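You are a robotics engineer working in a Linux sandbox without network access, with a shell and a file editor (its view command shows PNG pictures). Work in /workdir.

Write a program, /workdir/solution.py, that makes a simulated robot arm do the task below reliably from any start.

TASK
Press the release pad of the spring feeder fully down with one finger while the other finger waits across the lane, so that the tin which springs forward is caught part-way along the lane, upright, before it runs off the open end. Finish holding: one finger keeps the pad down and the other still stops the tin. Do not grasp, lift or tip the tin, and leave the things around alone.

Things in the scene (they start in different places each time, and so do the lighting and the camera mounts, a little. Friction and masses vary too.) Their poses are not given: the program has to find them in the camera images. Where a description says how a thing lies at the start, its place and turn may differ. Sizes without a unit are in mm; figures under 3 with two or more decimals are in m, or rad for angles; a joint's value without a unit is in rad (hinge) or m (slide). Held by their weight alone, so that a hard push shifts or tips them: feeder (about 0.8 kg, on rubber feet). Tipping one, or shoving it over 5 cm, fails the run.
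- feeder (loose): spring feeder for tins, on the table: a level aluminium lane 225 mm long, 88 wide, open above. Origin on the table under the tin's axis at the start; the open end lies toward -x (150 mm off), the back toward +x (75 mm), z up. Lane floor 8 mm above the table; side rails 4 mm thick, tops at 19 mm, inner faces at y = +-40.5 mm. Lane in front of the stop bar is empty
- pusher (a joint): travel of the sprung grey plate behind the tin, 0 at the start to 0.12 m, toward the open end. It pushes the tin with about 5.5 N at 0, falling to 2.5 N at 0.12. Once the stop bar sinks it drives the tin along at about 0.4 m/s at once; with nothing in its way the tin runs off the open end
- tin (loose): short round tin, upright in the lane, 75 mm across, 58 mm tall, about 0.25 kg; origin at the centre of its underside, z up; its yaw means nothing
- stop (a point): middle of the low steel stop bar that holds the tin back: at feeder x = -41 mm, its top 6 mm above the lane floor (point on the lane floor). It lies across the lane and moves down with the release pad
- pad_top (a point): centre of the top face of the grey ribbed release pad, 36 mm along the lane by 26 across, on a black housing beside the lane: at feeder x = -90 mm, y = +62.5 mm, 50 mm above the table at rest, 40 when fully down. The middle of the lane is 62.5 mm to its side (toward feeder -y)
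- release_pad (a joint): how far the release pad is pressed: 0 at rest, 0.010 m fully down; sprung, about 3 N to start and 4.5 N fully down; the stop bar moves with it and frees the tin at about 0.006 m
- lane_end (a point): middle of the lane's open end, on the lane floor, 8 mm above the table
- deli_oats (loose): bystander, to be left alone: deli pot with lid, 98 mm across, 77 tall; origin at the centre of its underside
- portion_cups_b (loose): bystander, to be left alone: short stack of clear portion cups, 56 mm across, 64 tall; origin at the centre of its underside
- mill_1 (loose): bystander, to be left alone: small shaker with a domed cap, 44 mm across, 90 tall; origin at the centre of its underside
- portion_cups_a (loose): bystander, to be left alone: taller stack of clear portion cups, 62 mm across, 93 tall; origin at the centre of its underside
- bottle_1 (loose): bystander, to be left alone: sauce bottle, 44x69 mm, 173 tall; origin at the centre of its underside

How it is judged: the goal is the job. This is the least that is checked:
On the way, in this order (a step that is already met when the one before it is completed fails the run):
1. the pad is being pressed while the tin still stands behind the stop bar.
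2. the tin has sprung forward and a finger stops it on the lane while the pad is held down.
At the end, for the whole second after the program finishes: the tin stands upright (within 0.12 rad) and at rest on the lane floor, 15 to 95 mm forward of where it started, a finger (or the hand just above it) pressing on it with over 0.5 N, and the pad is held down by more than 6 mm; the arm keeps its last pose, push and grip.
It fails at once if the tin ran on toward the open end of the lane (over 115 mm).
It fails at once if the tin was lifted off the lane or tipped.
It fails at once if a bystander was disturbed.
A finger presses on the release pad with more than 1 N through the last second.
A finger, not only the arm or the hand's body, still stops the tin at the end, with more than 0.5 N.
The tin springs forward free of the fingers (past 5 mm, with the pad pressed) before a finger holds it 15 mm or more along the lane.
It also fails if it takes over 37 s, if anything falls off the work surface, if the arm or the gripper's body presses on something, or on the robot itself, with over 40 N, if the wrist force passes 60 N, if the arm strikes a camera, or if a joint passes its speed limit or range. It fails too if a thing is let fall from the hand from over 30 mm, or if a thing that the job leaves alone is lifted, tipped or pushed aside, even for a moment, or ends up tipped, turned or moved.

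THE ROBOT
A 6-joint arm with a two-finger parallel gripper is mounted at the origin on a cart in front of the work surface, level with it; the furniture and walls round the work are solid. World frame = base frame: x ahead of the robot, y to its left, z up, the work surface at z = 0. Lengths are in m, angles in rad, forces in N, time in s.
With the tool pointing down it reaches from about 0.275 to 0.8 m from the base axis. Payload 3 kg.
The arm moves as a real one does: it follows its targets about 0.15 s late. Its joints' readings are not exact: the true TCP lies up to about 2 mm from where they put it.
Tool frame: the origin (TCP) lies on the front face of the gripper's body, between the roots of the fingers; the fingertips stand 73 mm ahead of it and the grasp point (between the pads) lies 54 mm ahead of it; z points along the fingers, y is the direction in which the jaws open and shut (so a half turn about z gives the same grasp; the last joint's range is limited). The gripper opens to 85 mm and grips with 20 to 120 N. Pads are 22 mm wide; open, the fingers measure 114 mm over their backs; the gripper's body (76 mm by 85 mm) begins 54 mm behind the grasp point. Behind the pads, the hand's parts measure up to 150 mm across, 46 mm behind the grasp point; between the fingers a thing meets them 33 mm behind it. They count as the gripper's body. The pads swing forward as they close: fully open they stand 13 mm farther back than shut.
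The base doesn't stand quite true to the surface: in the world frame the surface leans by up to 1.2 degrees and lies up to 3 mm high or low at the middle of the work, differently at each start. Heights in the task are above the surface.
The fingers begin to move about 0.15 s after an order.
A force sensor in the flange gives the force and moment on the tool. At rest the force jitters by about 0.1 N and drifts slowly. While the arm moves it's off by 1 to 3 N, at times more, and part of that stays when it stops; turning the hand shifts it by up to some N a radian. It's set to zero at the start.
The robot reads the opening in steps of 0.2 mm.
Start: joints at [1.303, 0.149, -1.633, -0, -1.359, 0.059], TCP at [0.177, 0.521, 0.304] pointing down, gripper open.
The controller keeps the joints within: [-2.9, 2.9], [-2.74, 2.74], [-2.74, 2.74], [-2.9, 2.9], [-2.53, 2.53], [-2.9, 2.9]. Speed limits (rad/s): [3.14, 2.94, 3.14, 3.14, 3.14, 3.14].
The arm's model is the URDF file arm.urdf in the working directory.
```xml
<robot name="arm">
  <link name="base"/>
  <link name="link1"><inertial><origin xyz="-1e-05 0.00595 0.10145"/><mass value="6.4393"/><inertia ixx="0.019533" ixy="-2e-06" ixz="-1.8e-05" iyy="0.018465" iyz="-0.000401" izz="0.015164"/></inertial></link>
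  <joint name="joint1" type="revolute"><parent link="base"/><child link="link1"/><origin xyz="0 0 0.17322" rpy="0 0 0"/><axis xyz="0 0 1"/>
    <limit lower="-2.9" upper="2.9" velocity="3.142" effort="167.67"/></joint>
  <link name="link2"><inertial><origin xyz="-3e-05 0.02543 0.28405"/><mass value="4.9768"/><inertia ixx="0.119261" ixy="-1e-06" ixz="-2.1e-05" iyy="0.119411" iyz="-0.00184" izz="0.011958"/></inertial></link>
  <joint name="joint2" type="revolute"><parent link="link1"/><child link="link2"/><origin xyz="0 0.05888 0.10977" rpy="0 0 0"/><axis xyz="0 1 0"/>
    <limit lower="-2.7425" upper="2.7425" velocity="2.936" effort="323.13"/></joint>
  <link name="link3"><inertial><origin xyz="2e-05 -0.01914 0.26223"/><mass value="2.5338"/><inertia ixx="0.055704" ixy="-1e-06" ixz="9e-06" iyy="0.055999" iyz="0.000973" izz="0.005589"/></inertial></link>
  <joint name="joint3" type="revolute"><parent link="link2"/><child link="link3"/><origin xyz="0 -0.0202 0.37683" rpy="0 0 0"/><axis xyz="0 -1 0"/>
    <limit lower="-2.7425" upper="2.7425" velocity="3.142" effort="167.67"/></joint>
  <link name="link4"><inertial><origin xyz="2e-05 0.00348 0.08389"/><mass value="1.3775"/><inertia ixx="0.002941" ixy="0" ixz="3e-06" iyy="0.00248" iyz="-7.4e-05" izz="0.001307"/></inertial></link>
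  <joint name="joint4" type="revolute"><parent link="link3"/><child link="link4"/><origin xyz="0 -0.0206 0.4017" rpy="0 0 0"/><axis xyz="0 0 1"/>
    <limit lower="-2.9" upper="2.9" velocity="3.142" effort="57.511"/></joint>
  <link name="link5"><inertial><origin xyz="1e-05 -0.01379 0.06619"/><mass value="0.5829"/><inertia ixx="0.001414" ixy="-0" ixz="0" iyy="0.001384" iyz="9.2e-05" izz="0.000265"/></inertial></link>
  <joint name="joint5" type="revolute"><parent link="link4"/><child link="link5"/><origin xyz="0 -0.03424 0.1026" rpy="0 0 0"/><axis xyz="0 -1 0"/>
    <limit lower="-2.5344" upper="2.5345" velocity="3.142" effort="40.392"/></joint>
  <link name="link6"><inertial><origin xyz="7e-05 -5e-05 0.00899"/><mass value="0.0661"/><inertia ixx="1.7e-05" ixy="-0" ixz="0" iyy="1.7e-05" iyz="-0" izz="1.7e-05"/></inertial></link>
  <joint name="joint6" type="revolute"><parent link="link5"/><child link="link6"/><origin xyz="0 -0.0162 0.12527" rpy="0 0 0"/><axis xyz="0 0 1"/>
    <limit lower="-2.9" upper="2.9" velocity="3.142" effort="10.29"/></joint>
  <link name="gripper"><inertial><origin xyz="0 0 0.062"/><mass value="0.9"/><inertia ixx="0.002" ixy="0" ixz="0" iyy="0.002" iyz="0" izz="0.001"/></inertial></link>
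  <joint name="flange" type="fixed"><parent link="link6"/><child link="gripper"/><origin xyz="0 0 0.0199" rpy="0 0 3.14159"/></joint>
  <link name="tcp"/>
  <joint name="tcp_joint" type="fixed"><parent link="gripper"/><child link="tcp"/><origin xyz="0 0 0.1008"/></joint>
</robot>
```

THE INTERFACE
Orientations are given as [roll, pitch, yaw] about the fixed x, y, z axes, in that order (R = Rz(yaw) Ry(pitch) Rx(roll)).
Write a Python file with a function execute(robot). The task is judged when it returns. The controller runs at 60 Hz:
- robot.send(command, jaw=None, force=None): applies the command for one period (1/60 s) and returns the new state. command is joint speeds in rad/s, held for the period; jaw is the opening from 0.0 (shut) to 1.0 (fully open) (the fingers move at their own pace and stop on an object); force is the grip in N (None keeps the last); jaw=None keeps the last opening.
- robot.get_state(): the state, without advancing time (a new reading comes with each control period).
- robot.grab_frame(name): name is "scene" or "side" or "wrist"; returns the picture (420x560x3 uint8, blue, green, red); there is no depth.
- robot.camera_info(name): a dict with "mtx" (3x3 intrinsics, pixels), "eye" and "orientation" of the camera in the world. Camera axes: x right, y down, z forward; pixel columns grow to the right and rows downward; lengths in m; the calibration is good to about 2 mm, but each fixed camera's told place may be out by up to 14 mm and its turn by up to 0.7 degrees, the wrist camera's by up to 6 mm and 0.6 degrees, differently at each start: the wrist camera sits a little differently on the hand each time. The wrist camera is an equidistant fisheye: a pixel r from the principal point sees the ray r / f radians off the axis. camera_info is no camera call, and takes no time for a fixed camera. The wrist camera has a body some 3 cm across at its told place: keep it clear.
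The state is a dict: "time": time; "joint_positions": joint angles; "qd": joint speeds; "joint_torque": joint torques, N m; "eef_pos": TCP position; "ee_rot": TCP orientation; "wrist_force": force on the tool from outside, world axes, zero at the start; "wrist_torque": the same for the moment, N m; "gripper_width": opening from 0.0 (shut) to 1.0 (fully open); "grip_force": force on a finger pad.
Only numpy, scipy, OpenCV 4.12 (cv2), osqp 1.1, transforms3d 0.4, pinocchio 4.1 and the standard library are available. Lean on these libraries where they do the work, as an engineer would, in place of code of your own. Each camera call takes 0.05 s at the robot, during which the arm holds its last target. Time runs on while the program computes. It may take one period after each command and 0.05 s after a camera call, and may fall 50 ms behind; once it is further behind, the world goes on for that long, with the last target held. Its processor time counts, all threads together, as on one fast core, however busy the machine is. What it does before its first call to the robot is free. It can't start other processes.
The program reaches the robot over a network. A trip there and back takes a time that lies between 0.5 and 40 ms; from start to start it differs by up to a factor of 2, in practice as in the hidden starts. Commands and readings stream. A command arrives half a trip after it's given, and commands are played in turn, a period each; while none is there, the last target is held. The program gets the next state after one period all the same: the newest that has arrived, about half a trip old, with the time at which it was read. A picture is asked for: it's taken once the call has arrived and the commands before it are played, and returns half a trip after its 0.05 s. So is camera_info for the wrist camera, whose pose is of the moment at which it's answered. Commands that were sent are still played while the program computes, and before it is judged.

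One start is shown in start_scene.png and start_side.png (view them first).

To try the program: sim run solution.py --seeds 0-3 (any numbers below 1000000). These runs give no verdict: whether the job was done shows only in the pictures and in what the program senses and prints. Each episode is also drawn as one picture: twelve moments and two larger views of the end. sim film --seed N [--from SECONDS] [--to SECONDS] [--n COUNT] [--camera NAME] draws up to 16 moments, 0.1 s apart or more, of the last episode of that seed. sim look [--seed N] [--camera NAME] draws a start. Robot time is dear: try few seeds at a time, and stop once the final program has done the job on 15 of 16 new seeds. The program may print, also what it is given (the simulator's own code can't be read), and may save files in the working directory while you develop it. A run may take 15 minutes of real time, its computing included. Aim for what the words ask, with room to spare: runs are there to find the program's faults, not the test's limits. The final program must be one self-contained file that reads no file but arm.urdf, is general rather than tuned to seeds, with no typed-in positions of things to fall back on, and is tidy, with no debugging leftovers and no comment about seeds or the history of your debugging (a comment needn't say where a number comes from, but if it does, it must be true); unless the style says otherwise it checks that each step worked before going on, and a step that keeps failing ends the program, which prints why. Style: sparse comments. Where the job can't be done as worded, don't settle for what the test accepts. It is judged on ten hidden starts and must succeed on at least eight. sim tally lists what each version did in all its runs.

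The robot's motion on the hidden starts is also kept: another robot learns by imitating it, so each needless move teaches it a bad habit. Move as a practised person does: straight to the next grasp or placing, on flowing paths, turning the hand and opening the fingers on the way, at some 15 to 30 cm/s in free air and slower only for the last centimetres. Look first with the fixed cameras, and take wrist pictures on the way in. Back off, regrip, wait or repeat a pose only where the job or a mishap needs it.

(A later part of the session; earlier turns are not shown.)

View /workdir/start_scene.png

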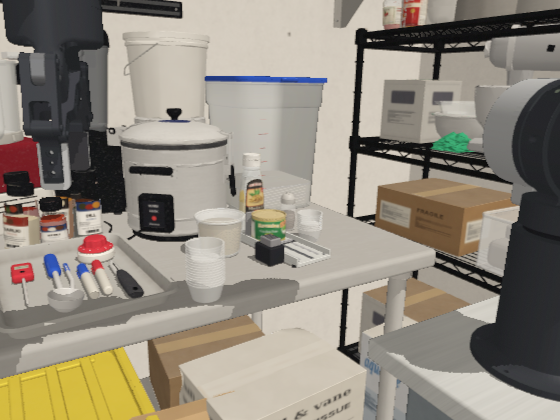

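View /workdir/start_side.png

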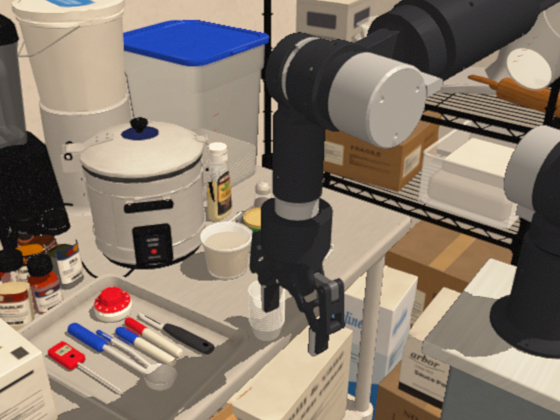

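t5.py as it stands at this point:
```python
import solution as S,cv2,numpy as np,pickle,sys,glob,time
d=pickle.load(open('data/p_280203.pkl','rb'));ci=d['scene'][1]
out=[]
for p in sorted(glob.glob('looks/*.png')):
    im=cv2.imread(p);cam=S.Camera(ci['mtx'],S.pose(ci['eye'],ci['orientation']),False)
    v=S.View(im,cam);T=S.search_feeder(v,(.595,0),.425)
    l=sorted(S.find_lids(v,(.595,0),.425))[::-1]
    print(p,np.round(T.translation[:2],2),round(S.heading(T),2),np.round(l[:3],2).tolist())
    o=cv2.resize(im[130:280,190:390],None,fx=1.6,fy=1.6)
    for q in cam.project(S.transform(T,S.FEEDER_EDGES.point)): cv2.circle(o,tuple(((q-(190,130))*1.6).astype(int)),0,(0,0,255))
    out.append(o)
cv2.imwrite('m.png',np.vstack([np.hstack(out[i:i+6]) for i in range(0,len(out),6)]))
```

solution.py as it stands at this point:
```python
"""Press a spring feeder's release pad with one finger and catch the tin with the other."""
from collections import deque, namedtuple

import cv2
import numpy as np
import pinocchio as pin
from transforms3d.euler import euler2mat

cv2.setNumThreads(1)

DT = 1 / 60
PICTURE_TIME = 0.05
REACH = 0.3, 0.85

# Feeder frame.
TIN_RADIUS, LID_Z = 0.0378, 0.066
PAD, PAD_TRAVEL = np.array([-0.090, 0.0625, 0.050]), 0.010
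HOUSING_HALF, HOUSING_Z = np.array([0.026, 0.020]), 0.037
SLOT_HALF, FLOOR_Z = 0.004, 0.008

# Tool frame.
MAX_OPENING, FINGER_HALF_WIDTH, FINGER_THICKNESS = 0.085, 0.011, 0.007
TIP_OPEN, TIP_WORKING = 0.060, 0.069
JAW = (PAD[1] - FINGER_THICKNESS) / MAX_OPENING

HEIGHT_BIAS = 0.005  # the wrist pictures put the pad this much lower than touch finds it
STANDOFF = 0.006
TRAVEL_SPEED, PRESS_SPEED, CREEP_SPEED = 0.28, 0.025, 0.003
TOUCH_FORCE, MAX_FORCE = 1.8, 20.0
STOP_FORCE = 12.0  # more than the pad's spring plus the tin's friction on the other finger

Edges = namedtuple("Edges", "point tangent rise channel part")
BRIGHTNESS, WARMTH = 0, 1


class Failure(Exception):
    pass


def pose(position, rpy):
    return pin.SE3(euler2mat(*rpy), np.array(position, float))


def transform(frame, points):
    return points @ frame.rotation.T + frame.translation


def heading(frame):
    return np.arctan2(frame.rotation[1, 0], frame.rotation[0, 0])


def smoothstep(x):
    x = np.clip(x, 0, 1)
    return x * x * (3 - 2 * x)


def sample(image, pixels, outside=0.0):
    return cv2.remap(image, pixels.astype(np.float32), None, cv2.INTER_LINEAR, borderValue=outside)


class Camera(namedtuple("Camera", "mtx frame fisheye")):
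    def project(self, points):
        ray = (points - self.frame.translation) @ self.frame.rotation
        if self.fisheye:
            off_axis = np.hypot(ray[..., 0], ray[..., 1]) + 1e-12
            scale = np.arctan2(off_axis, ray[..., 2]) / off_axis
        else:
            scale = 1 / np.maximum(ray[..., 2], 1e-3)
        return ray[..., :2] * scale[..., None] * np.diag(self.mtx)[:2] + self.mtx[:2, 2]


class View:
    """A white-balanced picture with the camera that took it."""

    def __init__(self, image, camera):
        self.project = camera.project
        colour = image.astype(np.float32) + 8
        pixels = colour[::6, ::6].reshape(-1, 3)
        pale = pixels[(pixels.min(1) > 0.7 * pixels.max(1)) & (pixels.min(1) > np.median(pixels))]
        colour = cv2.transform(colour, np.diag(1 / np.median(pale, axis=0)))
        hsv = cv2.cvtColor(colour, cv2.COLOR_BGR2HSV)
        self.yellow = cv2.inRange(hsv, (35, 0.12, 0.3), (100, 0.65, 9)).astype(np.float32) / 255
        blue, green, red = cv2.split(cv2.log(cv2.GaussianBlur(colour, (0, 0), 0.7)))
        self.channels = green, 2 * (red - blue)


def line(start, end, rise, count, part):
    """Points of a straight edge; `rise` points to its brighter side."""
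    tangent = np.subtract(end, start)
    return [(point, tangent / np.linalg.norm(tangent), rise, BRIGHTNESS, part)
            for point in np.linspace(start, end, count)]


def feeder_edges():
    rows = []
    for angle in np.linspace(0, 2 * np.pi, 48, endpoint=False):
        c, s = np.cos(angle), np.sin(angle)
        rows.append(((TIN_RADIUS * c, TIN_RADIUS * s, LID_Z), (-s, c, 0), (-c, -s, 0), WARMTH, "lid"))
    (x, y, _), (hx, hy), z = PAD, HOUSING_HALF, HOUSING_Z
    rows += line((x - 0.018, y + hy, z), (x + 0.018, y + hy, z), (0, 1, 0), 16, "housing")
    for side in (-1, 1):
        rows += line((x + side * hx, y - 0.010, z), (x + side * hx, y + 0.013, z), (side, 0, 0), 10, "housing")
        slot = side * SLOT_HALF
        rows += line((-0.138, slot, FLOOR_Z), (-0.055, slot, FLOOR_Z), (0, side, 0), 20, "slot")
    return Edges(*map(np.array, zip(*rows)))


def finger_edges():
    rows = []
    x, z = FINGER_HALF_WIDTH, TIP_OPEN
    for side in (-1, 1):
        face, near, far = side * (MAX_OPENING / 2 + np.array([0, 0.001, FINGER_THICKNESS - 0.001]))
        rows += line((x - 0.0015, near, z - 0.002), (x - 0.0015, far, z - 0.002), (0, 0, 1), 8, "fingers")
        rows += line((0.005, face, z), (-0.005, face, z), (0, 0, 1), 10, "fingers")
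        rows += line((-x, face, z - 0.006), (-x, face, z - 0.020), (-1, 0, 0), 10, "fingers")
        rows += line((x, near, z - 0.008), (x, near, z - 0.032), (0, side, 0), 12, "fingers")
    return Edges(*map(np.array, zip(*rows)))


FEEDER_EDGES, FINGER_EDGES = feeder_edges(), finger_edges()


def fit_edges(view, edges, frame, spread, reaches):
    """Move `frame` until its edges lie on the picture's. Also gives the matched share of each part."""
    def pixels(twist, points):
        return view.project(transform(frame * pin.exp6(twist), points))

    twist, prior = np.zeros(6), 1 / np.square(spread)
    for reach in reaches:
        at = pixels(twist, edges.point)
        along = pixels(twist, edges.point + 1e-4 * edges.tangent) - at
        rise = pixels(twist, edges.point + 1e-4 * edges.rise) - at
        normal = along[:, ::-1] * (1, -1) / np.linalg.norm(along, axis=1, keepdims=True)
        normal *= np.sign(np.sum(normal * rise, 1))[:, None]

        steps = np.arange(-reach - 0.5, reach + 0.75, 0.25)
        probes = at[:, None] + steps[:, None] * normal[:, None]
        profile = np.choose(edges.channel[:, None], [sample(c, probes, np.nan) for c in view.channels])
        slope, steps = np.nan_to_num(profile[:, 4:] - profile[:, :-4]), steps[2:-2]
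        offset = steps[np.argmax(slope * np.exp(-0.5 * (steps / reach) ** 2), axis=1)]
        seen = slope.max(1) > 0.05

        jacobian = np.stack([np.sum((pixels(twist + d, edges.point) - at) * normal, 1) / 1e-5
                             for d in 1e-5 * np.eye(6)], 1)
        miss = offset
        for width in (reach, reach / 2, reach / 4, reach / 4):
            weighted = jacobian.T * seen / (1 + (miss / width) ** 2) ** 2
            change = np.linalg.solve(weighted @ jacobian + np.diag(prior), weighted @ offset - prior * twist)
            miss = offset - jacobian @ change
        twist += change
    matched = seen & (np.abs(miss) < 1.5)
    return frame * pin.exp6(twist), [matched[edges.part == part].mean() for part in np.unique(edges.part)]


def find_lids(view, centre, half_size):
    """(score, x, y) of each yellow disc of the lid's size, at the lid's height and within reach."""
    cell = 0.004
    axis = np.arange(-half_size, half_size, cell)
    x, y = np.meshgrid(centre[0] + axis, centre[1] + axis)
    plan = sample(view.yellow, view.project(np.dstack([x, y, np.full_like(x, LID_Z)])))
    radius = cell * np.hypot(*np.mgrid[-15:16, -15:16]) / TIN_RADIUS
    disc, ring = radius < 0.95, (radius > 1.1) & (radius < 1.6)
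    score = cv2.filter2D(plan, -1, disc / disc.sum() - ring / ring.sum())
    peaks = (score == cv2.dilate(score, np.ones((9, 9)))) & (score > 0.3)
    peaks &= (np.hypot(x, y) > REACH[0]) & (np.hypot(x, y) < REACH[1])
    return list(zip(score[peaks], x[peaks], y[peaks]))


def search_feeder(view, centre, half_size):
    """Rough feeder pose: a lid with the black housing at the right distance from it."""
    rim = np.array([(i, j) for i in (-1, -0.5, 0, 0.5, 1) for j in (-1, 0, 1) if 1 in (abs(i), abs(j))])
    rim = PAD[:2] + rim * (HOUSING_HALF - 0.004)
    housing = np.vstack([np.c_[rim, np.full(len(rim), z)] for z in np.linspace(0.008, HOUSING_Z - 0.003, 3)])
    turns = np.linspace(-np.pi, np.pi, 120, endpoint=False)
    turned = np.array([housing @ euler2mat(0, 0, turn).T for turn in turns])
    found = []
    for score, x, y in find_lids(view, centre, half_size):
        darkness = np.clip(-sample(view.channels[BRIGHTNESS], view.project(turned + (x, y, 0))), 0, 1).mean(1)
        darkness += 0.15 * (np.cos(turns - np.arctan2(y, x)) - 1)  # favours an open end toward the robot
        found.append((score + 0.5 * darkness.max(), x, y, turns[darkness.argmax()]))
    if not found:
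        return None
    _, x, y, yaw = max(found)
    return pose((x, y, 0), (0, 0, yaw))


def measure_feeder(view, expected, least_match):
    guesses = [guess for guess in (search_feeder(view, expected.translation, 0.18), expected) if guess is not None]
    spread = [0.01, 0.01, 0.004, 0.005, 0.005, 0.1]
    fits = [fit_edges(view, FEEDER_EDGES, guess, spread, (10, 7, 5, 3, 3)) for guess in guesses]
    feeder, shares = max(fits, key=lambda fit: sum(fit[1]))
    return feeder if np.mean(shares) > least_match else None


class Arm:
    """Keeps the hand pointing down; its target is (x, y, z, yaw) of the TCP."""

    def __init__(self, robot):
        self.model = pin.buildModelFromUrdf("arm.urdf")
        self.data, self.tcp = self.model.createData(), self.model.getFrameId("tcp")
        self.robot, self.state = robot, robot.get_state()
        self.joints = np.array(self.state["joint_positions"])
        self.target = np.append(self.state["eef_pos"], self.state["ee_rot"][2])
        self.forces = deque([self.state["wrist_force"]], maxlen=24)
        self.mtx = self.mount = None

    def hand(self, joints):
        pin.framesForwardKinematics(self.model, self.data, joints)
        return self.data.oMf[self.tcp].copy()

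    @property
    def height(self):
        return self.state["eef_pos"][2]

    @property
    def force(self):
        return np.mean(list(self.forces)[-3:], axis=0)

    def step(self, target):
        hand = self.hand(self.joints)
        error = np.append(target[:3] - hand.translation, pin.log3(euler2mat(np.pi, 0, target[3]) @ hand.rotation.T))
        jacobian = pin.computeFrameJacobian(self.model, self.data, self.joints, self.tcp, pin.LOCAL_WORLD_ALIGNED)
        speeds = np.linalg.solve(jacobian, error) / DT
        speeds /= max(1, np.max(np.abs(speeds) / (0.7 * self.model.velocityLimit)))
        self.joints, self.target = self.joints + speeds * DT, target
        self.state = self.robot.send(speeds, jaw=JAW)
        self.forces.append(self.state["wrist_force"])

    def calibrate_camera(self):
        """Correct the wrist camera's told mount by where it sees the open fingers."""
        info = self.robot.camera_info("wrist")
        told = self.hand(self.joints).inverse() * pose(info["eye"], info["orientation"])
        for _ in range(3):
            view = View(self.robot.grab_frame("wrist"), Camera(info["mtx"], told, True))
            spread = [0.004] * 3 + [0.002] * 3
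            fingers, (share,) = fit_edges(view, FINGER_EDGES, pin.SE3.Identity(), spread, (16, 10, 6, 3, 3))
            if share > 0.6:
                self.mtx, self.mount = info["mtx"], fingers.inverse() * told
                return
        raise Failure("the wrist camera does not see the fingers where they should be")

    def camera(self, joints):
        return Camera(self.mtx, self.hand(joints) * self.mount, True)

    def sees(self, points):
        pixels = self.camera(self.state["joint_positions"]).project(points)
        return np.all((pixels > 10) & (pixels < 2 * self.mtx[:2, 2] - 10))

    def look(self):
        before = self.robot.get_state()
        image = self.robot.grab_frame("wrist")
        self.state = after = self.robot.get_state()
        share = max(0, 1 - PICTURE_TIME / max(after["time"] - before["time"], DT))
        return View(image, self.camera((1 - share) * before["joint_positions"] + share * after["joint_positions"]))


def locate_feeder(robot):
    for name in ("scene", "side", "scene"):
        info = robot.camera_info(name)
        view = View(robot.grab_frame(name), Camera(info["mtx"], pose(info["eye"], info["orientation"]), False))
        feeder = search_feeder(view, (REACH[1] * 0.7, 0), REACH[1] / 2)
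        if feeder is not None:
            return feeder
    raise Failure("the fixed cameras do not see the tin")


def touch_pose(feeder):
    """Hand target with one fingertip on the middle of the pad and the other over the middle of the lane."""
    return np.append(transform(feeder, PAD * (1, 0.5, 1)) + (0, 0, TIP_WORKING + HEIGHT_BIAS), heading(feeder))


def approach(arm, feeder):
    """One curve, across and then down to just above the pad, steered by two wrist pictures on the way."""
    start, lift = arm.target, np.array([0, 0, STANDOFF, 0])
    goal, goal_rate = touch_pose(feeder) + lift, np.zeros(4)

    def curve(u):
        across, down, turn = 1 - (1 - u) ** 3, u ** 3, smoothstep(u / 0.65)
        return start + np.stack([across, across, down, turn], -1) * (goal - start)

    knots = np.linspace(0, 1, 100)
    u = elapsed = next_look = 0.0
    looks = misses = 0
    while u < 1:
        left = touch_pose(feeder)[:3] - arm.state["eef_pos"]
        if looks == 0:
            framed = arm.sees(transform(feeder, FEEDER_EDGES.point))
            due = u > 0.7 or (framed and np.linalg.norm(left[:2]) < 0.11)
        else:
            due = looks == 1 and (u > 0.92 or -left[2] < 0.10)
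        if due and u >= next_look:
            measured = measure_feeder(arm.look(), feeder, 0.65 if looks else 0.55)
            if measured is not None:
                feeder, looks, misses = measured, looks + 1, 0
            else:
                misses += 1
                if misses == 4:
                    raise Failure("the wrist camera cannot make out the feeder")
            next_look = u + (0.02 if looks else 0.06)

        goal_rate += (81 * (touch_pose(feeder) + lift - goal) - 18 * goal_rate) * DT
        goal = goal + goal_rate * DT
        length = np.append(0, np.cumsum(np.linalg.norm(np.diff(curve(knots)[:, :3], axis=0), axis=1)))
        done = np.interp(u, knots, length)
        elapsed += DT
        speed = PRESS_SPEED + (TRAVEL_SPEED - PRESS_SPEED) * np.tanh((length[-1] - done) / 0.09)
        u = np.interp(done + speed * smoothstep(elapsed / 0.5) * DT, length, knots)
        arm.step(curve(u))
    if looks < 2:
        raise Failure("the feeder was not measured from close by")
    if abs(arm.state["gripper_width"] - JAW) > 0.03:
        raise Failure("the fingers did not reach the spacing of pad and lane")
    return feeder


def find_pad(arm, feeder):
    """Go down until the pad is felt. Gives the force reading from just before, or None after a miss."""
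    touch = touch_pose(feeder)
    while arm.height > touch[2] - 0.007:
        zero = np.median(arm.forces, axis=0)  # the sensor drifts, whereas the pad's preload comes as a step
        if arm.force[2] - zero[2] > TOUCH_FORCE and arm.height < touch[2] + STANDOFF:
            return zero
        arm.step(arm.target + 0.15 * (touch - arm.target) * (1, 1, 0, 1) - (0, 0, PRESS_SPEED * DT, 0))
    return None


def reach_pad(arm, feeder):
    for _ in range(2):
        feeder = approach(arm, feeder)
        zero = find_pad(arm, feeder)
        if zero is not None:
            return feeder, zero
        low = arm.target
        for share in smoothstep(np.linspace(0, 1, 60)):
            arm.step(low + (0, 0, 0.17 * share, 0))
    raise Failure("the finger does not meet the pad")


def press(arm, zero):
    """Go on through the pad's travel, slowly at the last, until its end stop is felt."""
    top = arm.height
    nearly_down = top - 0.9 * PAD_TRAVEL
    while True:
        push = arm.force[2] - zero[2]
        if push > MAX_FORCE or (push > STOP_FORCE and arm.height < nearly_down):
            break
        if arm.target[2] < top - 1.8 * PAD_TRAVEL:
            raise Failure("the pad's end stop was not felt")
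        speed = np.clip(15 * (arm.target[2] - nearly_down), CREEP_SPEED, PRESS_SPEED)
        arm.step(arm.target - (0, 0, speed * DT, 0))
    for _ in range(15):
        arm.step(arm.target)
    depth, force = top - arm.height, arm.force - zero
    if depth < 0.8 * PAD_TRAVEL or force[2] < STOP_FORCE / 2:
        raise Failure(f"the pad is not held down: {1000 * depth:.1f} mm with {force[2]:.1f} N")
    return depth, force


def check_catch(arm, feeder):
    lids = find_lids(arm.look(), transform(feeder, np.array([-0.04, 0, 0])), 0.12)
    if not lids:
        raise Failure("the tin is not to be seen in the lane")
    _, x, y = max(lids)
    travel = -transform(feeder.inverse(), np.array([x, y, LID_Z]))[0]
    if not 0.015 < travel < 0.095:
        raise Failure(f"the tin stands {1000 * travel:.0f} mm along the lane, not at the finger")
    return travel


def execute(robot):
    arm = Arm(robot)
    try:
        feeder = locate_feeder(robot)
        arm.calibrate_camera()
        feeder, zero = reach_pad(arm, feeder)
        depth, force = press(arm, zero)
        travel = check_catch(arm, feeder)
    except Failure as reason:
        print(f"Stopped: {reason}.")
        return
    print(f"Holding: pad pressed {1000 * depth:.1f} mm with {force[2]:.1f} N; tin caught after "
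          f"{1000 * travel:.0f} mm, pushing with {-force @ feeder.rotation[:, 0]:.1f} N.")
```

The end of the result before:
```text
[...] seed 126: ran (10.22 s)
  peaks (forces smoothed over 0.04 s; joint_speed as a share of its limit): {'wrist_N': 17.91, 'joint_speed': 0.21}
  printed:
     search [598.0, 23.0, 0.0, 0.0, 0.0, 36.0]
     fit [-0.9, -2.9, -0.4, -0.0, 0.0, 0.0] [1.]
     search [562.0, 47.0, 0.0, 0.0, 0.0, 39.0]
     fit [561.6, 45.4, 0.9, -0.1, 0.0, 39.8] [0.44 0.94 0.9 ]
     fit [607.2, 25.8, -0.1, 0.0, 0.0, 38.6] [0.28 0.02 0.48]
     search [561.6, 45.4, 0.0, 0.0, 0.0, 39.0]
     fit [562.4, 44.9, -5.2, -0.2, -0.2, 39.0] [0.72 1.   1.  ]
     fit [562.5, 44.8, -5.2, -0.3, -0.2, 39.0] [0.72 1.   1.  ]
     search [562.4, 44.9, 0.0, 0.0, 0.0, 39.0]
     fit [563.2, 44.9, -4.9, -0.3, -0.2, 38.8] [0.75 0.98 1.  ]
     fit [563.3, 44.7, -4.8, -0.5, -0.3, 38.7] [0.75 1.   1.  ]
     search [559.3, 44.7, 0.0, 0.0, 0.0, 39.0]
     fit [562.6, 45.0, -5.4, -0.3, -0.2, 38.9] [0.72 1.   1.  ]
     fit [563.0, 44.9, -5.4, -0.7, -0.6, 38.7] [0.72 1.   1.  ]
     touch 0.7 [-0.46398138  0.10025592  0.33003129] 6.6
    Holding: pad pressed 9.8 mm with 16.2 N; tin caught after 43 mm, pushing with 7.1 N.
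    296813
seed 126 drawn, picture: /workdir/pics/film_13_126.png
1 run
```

```bash
cd /workdir; python3 - <<'E'
s=open('solution.py').read()
s=s.replace("def __init__(self, image, camera):","def __init__(self, image, camera, lid_colour=LID_FROM_ABOVE):")
s=s.replace("cv2.inRange(hsv, (35, 0.12, 0.3), (100, 0.65, 9))","cv2.inRange(hsv, *lid_colour)")
s=s.replace('Edges = namedtuple','''# HSV ranges after white balance; from above, glare can turn the yellow lid greenish.
LID_FROM_SIDE = (37, 0.14, 0.4), (66, 0.65, 9)
LID_FROM_ABOVE = (35, 0.12, 0.3), (100, 0.65, 9)

Edges = namedtuple''')
s=s.replace('''        view = View(robot.grab_frame(name), Camera(info["mtx"], pose(info["eye"], info["orientation"]), False))
''','''        camera = Camera(info["mtx"], pose(info["eye"], info["orientation"]), False)
        view = View(robot.grab_frame(name), camera, LID_FROM_SIDE)
''')
s=s.replace("due = u > 0.7 or","due = u > 0.6 or").replace("0.02 if looks else 0.06","0.02 if looks else 0.05")
open('solution.py','w').write(s)
E
sed -i 's/S.View(im,cam)/S.View(im,cam,S.LID_FROM_SIDE)/' t5.py; python3 t5.py | cut -c1-36 | paste - - - ; sim run solution.py --seeds 200-207
```

```text
looks/100.png [ 0.55 -0.08] 0.16 [[0	looks/101.png [ 0.55 -0.06] 0.05 [[0	looks/102.png [ 0.53 -0.03] -0.31 [[
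looks/103.png [ 0.54 -0.11] 0.37 [[0	looks/104.png [0.46 0.02] 0.26 [[0.9	looks/105.png [0.51 0.15] 0.0 [[0.84
looks/106.png [ 0.55 -0.02] -0.05 [[	looks/107.png [ 0.51 -0.04] 0.31 [[0	looks/108.png [ 0.55 -0.06] -0.52 [[
looks/109.png [0.43 0.1 ] -0.16 [[0.	looks/110.png [ 0.55 -0.06] 0.0 [[0.	looks/111.png [ 0.44 -0.  ] 0.16 [[0
looks/112.png [0.48 0.09] 0.37 [[0.8	looks/113.png [0.46 0.03] 0.1 [[0.92	looks/114.png [ 0.57 -0.08] 0.26 [[0
looks/115.png [ 0.47 -0.01] 0.26 [[0	looks/116.png [0.55 0.05] 0.52 [[0.7	looks/117.png [0.43 0.  ] -0.21 [[0.
looks/118.png [0.48 0.11] 0.31 [[0.8	looks/119.png [ 0.45 -0.  ] 0.05 [[0	looks/120.png [0.48 0.04] 0.1 [[0.9,
looks/121.png [ 0.47 -0.04] 0.0 [[0.	looks/122.png [0.45 0.02] -0.31 [[0.	looks/123.png [ 0.47 -0.04] -0.42 [[
looks/124.png [ 0.56 -0.01] 0.26 [[0	looks/125.png [0.58 0.02] 0.16 [[0.7	looks/126.png [0.48 0.06] 0.52 [[0.6
looks/127.png [0.44 0.02] 0.37 [[0.6	looks/128.png [ 0.49 -0.03] -0.16 [[	looks/129.png [ 0.54 -0.04] 0.47 [[0
looks/130.png [ 0.42 -0.02] -0.1 [[0	looks/131.png [ 0.45 -0.  ] 0.16 [[0	looks/132.png [0.5 0.1] 0.37 [[0.81,
looks/133.png [ 0.55 -0.04] 0.05 [[0	looks/134.png [0.53 0.08] 0.31 [[0.7	looks/135.png [0.51 0.06] 0.52 [[0.8
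seed 200: ran (6.38 s)
  peaks (forces smoothed over 0.04 s; joint_speed as a share of its limit): {'wrist_N': 17.47, 'joint_speed': 0.26}
  printed:
    Holding: pad pressed 9.7 mm with 16.0 N; tin caught after 40 mm, pushing with 6.3 N.
seed 201: ran (6.79 s, 0.16 s of it while the program computed)
  peaks (forces smoothed over 0.04 s; joint_speed as a share of its limit): {'wrist_N': 17.52, 'joint_speed': 0.27}
  printed:
    Holding: pad pressed 10.0 mm with 16.3 N; tin caught after 39 mm, pushing with 6.5 N.
seed 202: ran (6.85 s, 0.27 s of it while the program computed)
  peaks (forces smoothed over 0.04 s; joint_speed as a share of its limit): {'wrist_N': 18.11, 'joint_speed': 0.23}
  printed:
    Holding: pad pressed 9.6 mm with 16.6 N; tin caught after 40 mm, pushing with 5.8 N.
seed 203: ran (6.97 s, 0.35 s of it while the program computed)
  peaks (forces smoothed over 0.04 s; joint_speed as a share of its limit): {'wrist_N': 18.05, 'joint_speed': 0.32}
  printed:
    Holding: pad pressed 9.6 mm with 15.8 N; tin caught after 44 mm, pushing with 7.7 N.
seed 204: ran (6.52 s, 0.53 s of it while the program computed)
  peaks (forces smoothed over 0.04 s; joint_speed as a share of its limit): {'wrist_N': 17.96, 'joint_speed': 0.5}
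  printed:
    Holding: pad pressed 9.8 mm with 15.5 N; tin caught after 44 mm, pushing with 9.0 N.
seed 205: ran (6.5 s, 0.08 s of it while the program computed)
  peaks (forces smoothed over 0.04 s; joint_speed as a share of its limit): {'wrist_N': 17.38, 'joint_speed': 0.35}
  printed:
    Holding: pad pressed 9.3 mm with 15.4 N; tin caught after 41 mm, pushing with 7.0 N.
seed 206: ran (6.6 s, 0.09 s of it while the program computed)
  peaks (forces smoothed over 0.04 s; joint_speed as a share of its limit): {'wrist_N': 17.88, 'joint_speed': 0.26}
  printed:
    Holding: pad pressed 9.6 mm with 16.1 N; tin caught after 41 mm, pushing with 6.5 N.
seed 207: ran (7.01 s, 0.14 s of it while the program computed)
  peaks (forces smoothed over 0.04 s; joint_speed as a share of its limit): {'wrist_N': 17.67, 'joint_speed': 0.22}
  printed:
    Holding: pad pressed 10.0 mm with 16.0 N; tin caught after 44 mm, pushing with 6.9 N.
seed 200 drawn, picture: /workdir/pics/film_21_200.png
seed 201 drawn, picture: /workdir/pics/film_21_201.png
seed 202 drawn, picture: /workdir/pics/film_21_202.png
seed 203 drawn, picture: /workdir/pics/film_21_203.png
seed 204 drawn, picture: /workdir/pics/film_21_204.png
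seed 205 drawn, picture: /workdir/pics/film_21_205.png
seed 206 drawn, picture: /workdir/pics/film_21_206.png
seed 207 drawn, picture: /workdir/pics/film_21_207.png
8 run
```

```bash
cd /workdir; cat > t10.py <<'E'
from solution import *
import pickle,time
L=pickle.load(open('data/r_269479.pkl','rb'));w=L['wrist'];s=L['pics'][0][2]
m=pin.SE3(L['fits'][0][0]).inverse()*pose(s['eef_pos'],s['ee_rot']).inverse()*pose(w['eye'],w['orientation'])
T=pin.SE3(L['fits'][-1][0]);n,im,a,b=L['pics'][3];c=Camera(w['mtx'],pose(a['eef_pos'],a['ee_rot'])*m,True)
def tm(n,f):
    r=[]
    for i in range(4):
        t=time.process_time();o=f();r.append(round(1000*(time.process_time()-t),1))
    print(n,r);return o
v=tm('view',lambda:View(im,c));tm('lids',lambda:find_lids(v,T.translation,.18));tm('search',lambda:search_feeder(v,T.translation,.18))
tm('fit',lambda:fit_edges(v,FEEDER_EDGES,T,[.01]*6,(10,7,5,3,3)))
ci=L['scene'];v=View(L['pics'][0][1],Camera(ci['mtx'],pose(ci['eye'],ci['orientation']),False));tm('scene',lambda:search_feeder(v,(.595,0),.425))
E
python3 t10.py; OPENBLAS_NUM_THREADS=1 python3 t10.py; env | grep -i thread
```

View /workdir/pics/film_21_204.png

```text
view [28.6, 10.4, 13.2, 9.9]
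lids [7.4, 7.1, 6.1, 6.6]
search [11.4, 10.5, 10.0, 10.9]
fit [9.9, 8.2, 8.0, 8.1]
scene [20.5, 21.9, 22.8, 20.7]
view [37.7, 12.5, 16.4, 8.9]
lids [5.1, 5.9, 6.7, 4.4]
search [7.3, 9.3, 7.5, 6.8]
fit [6.3, 5.4, 5.6, 5.6]
scene [19.6, 15.2, 15.3, 15.3]
```

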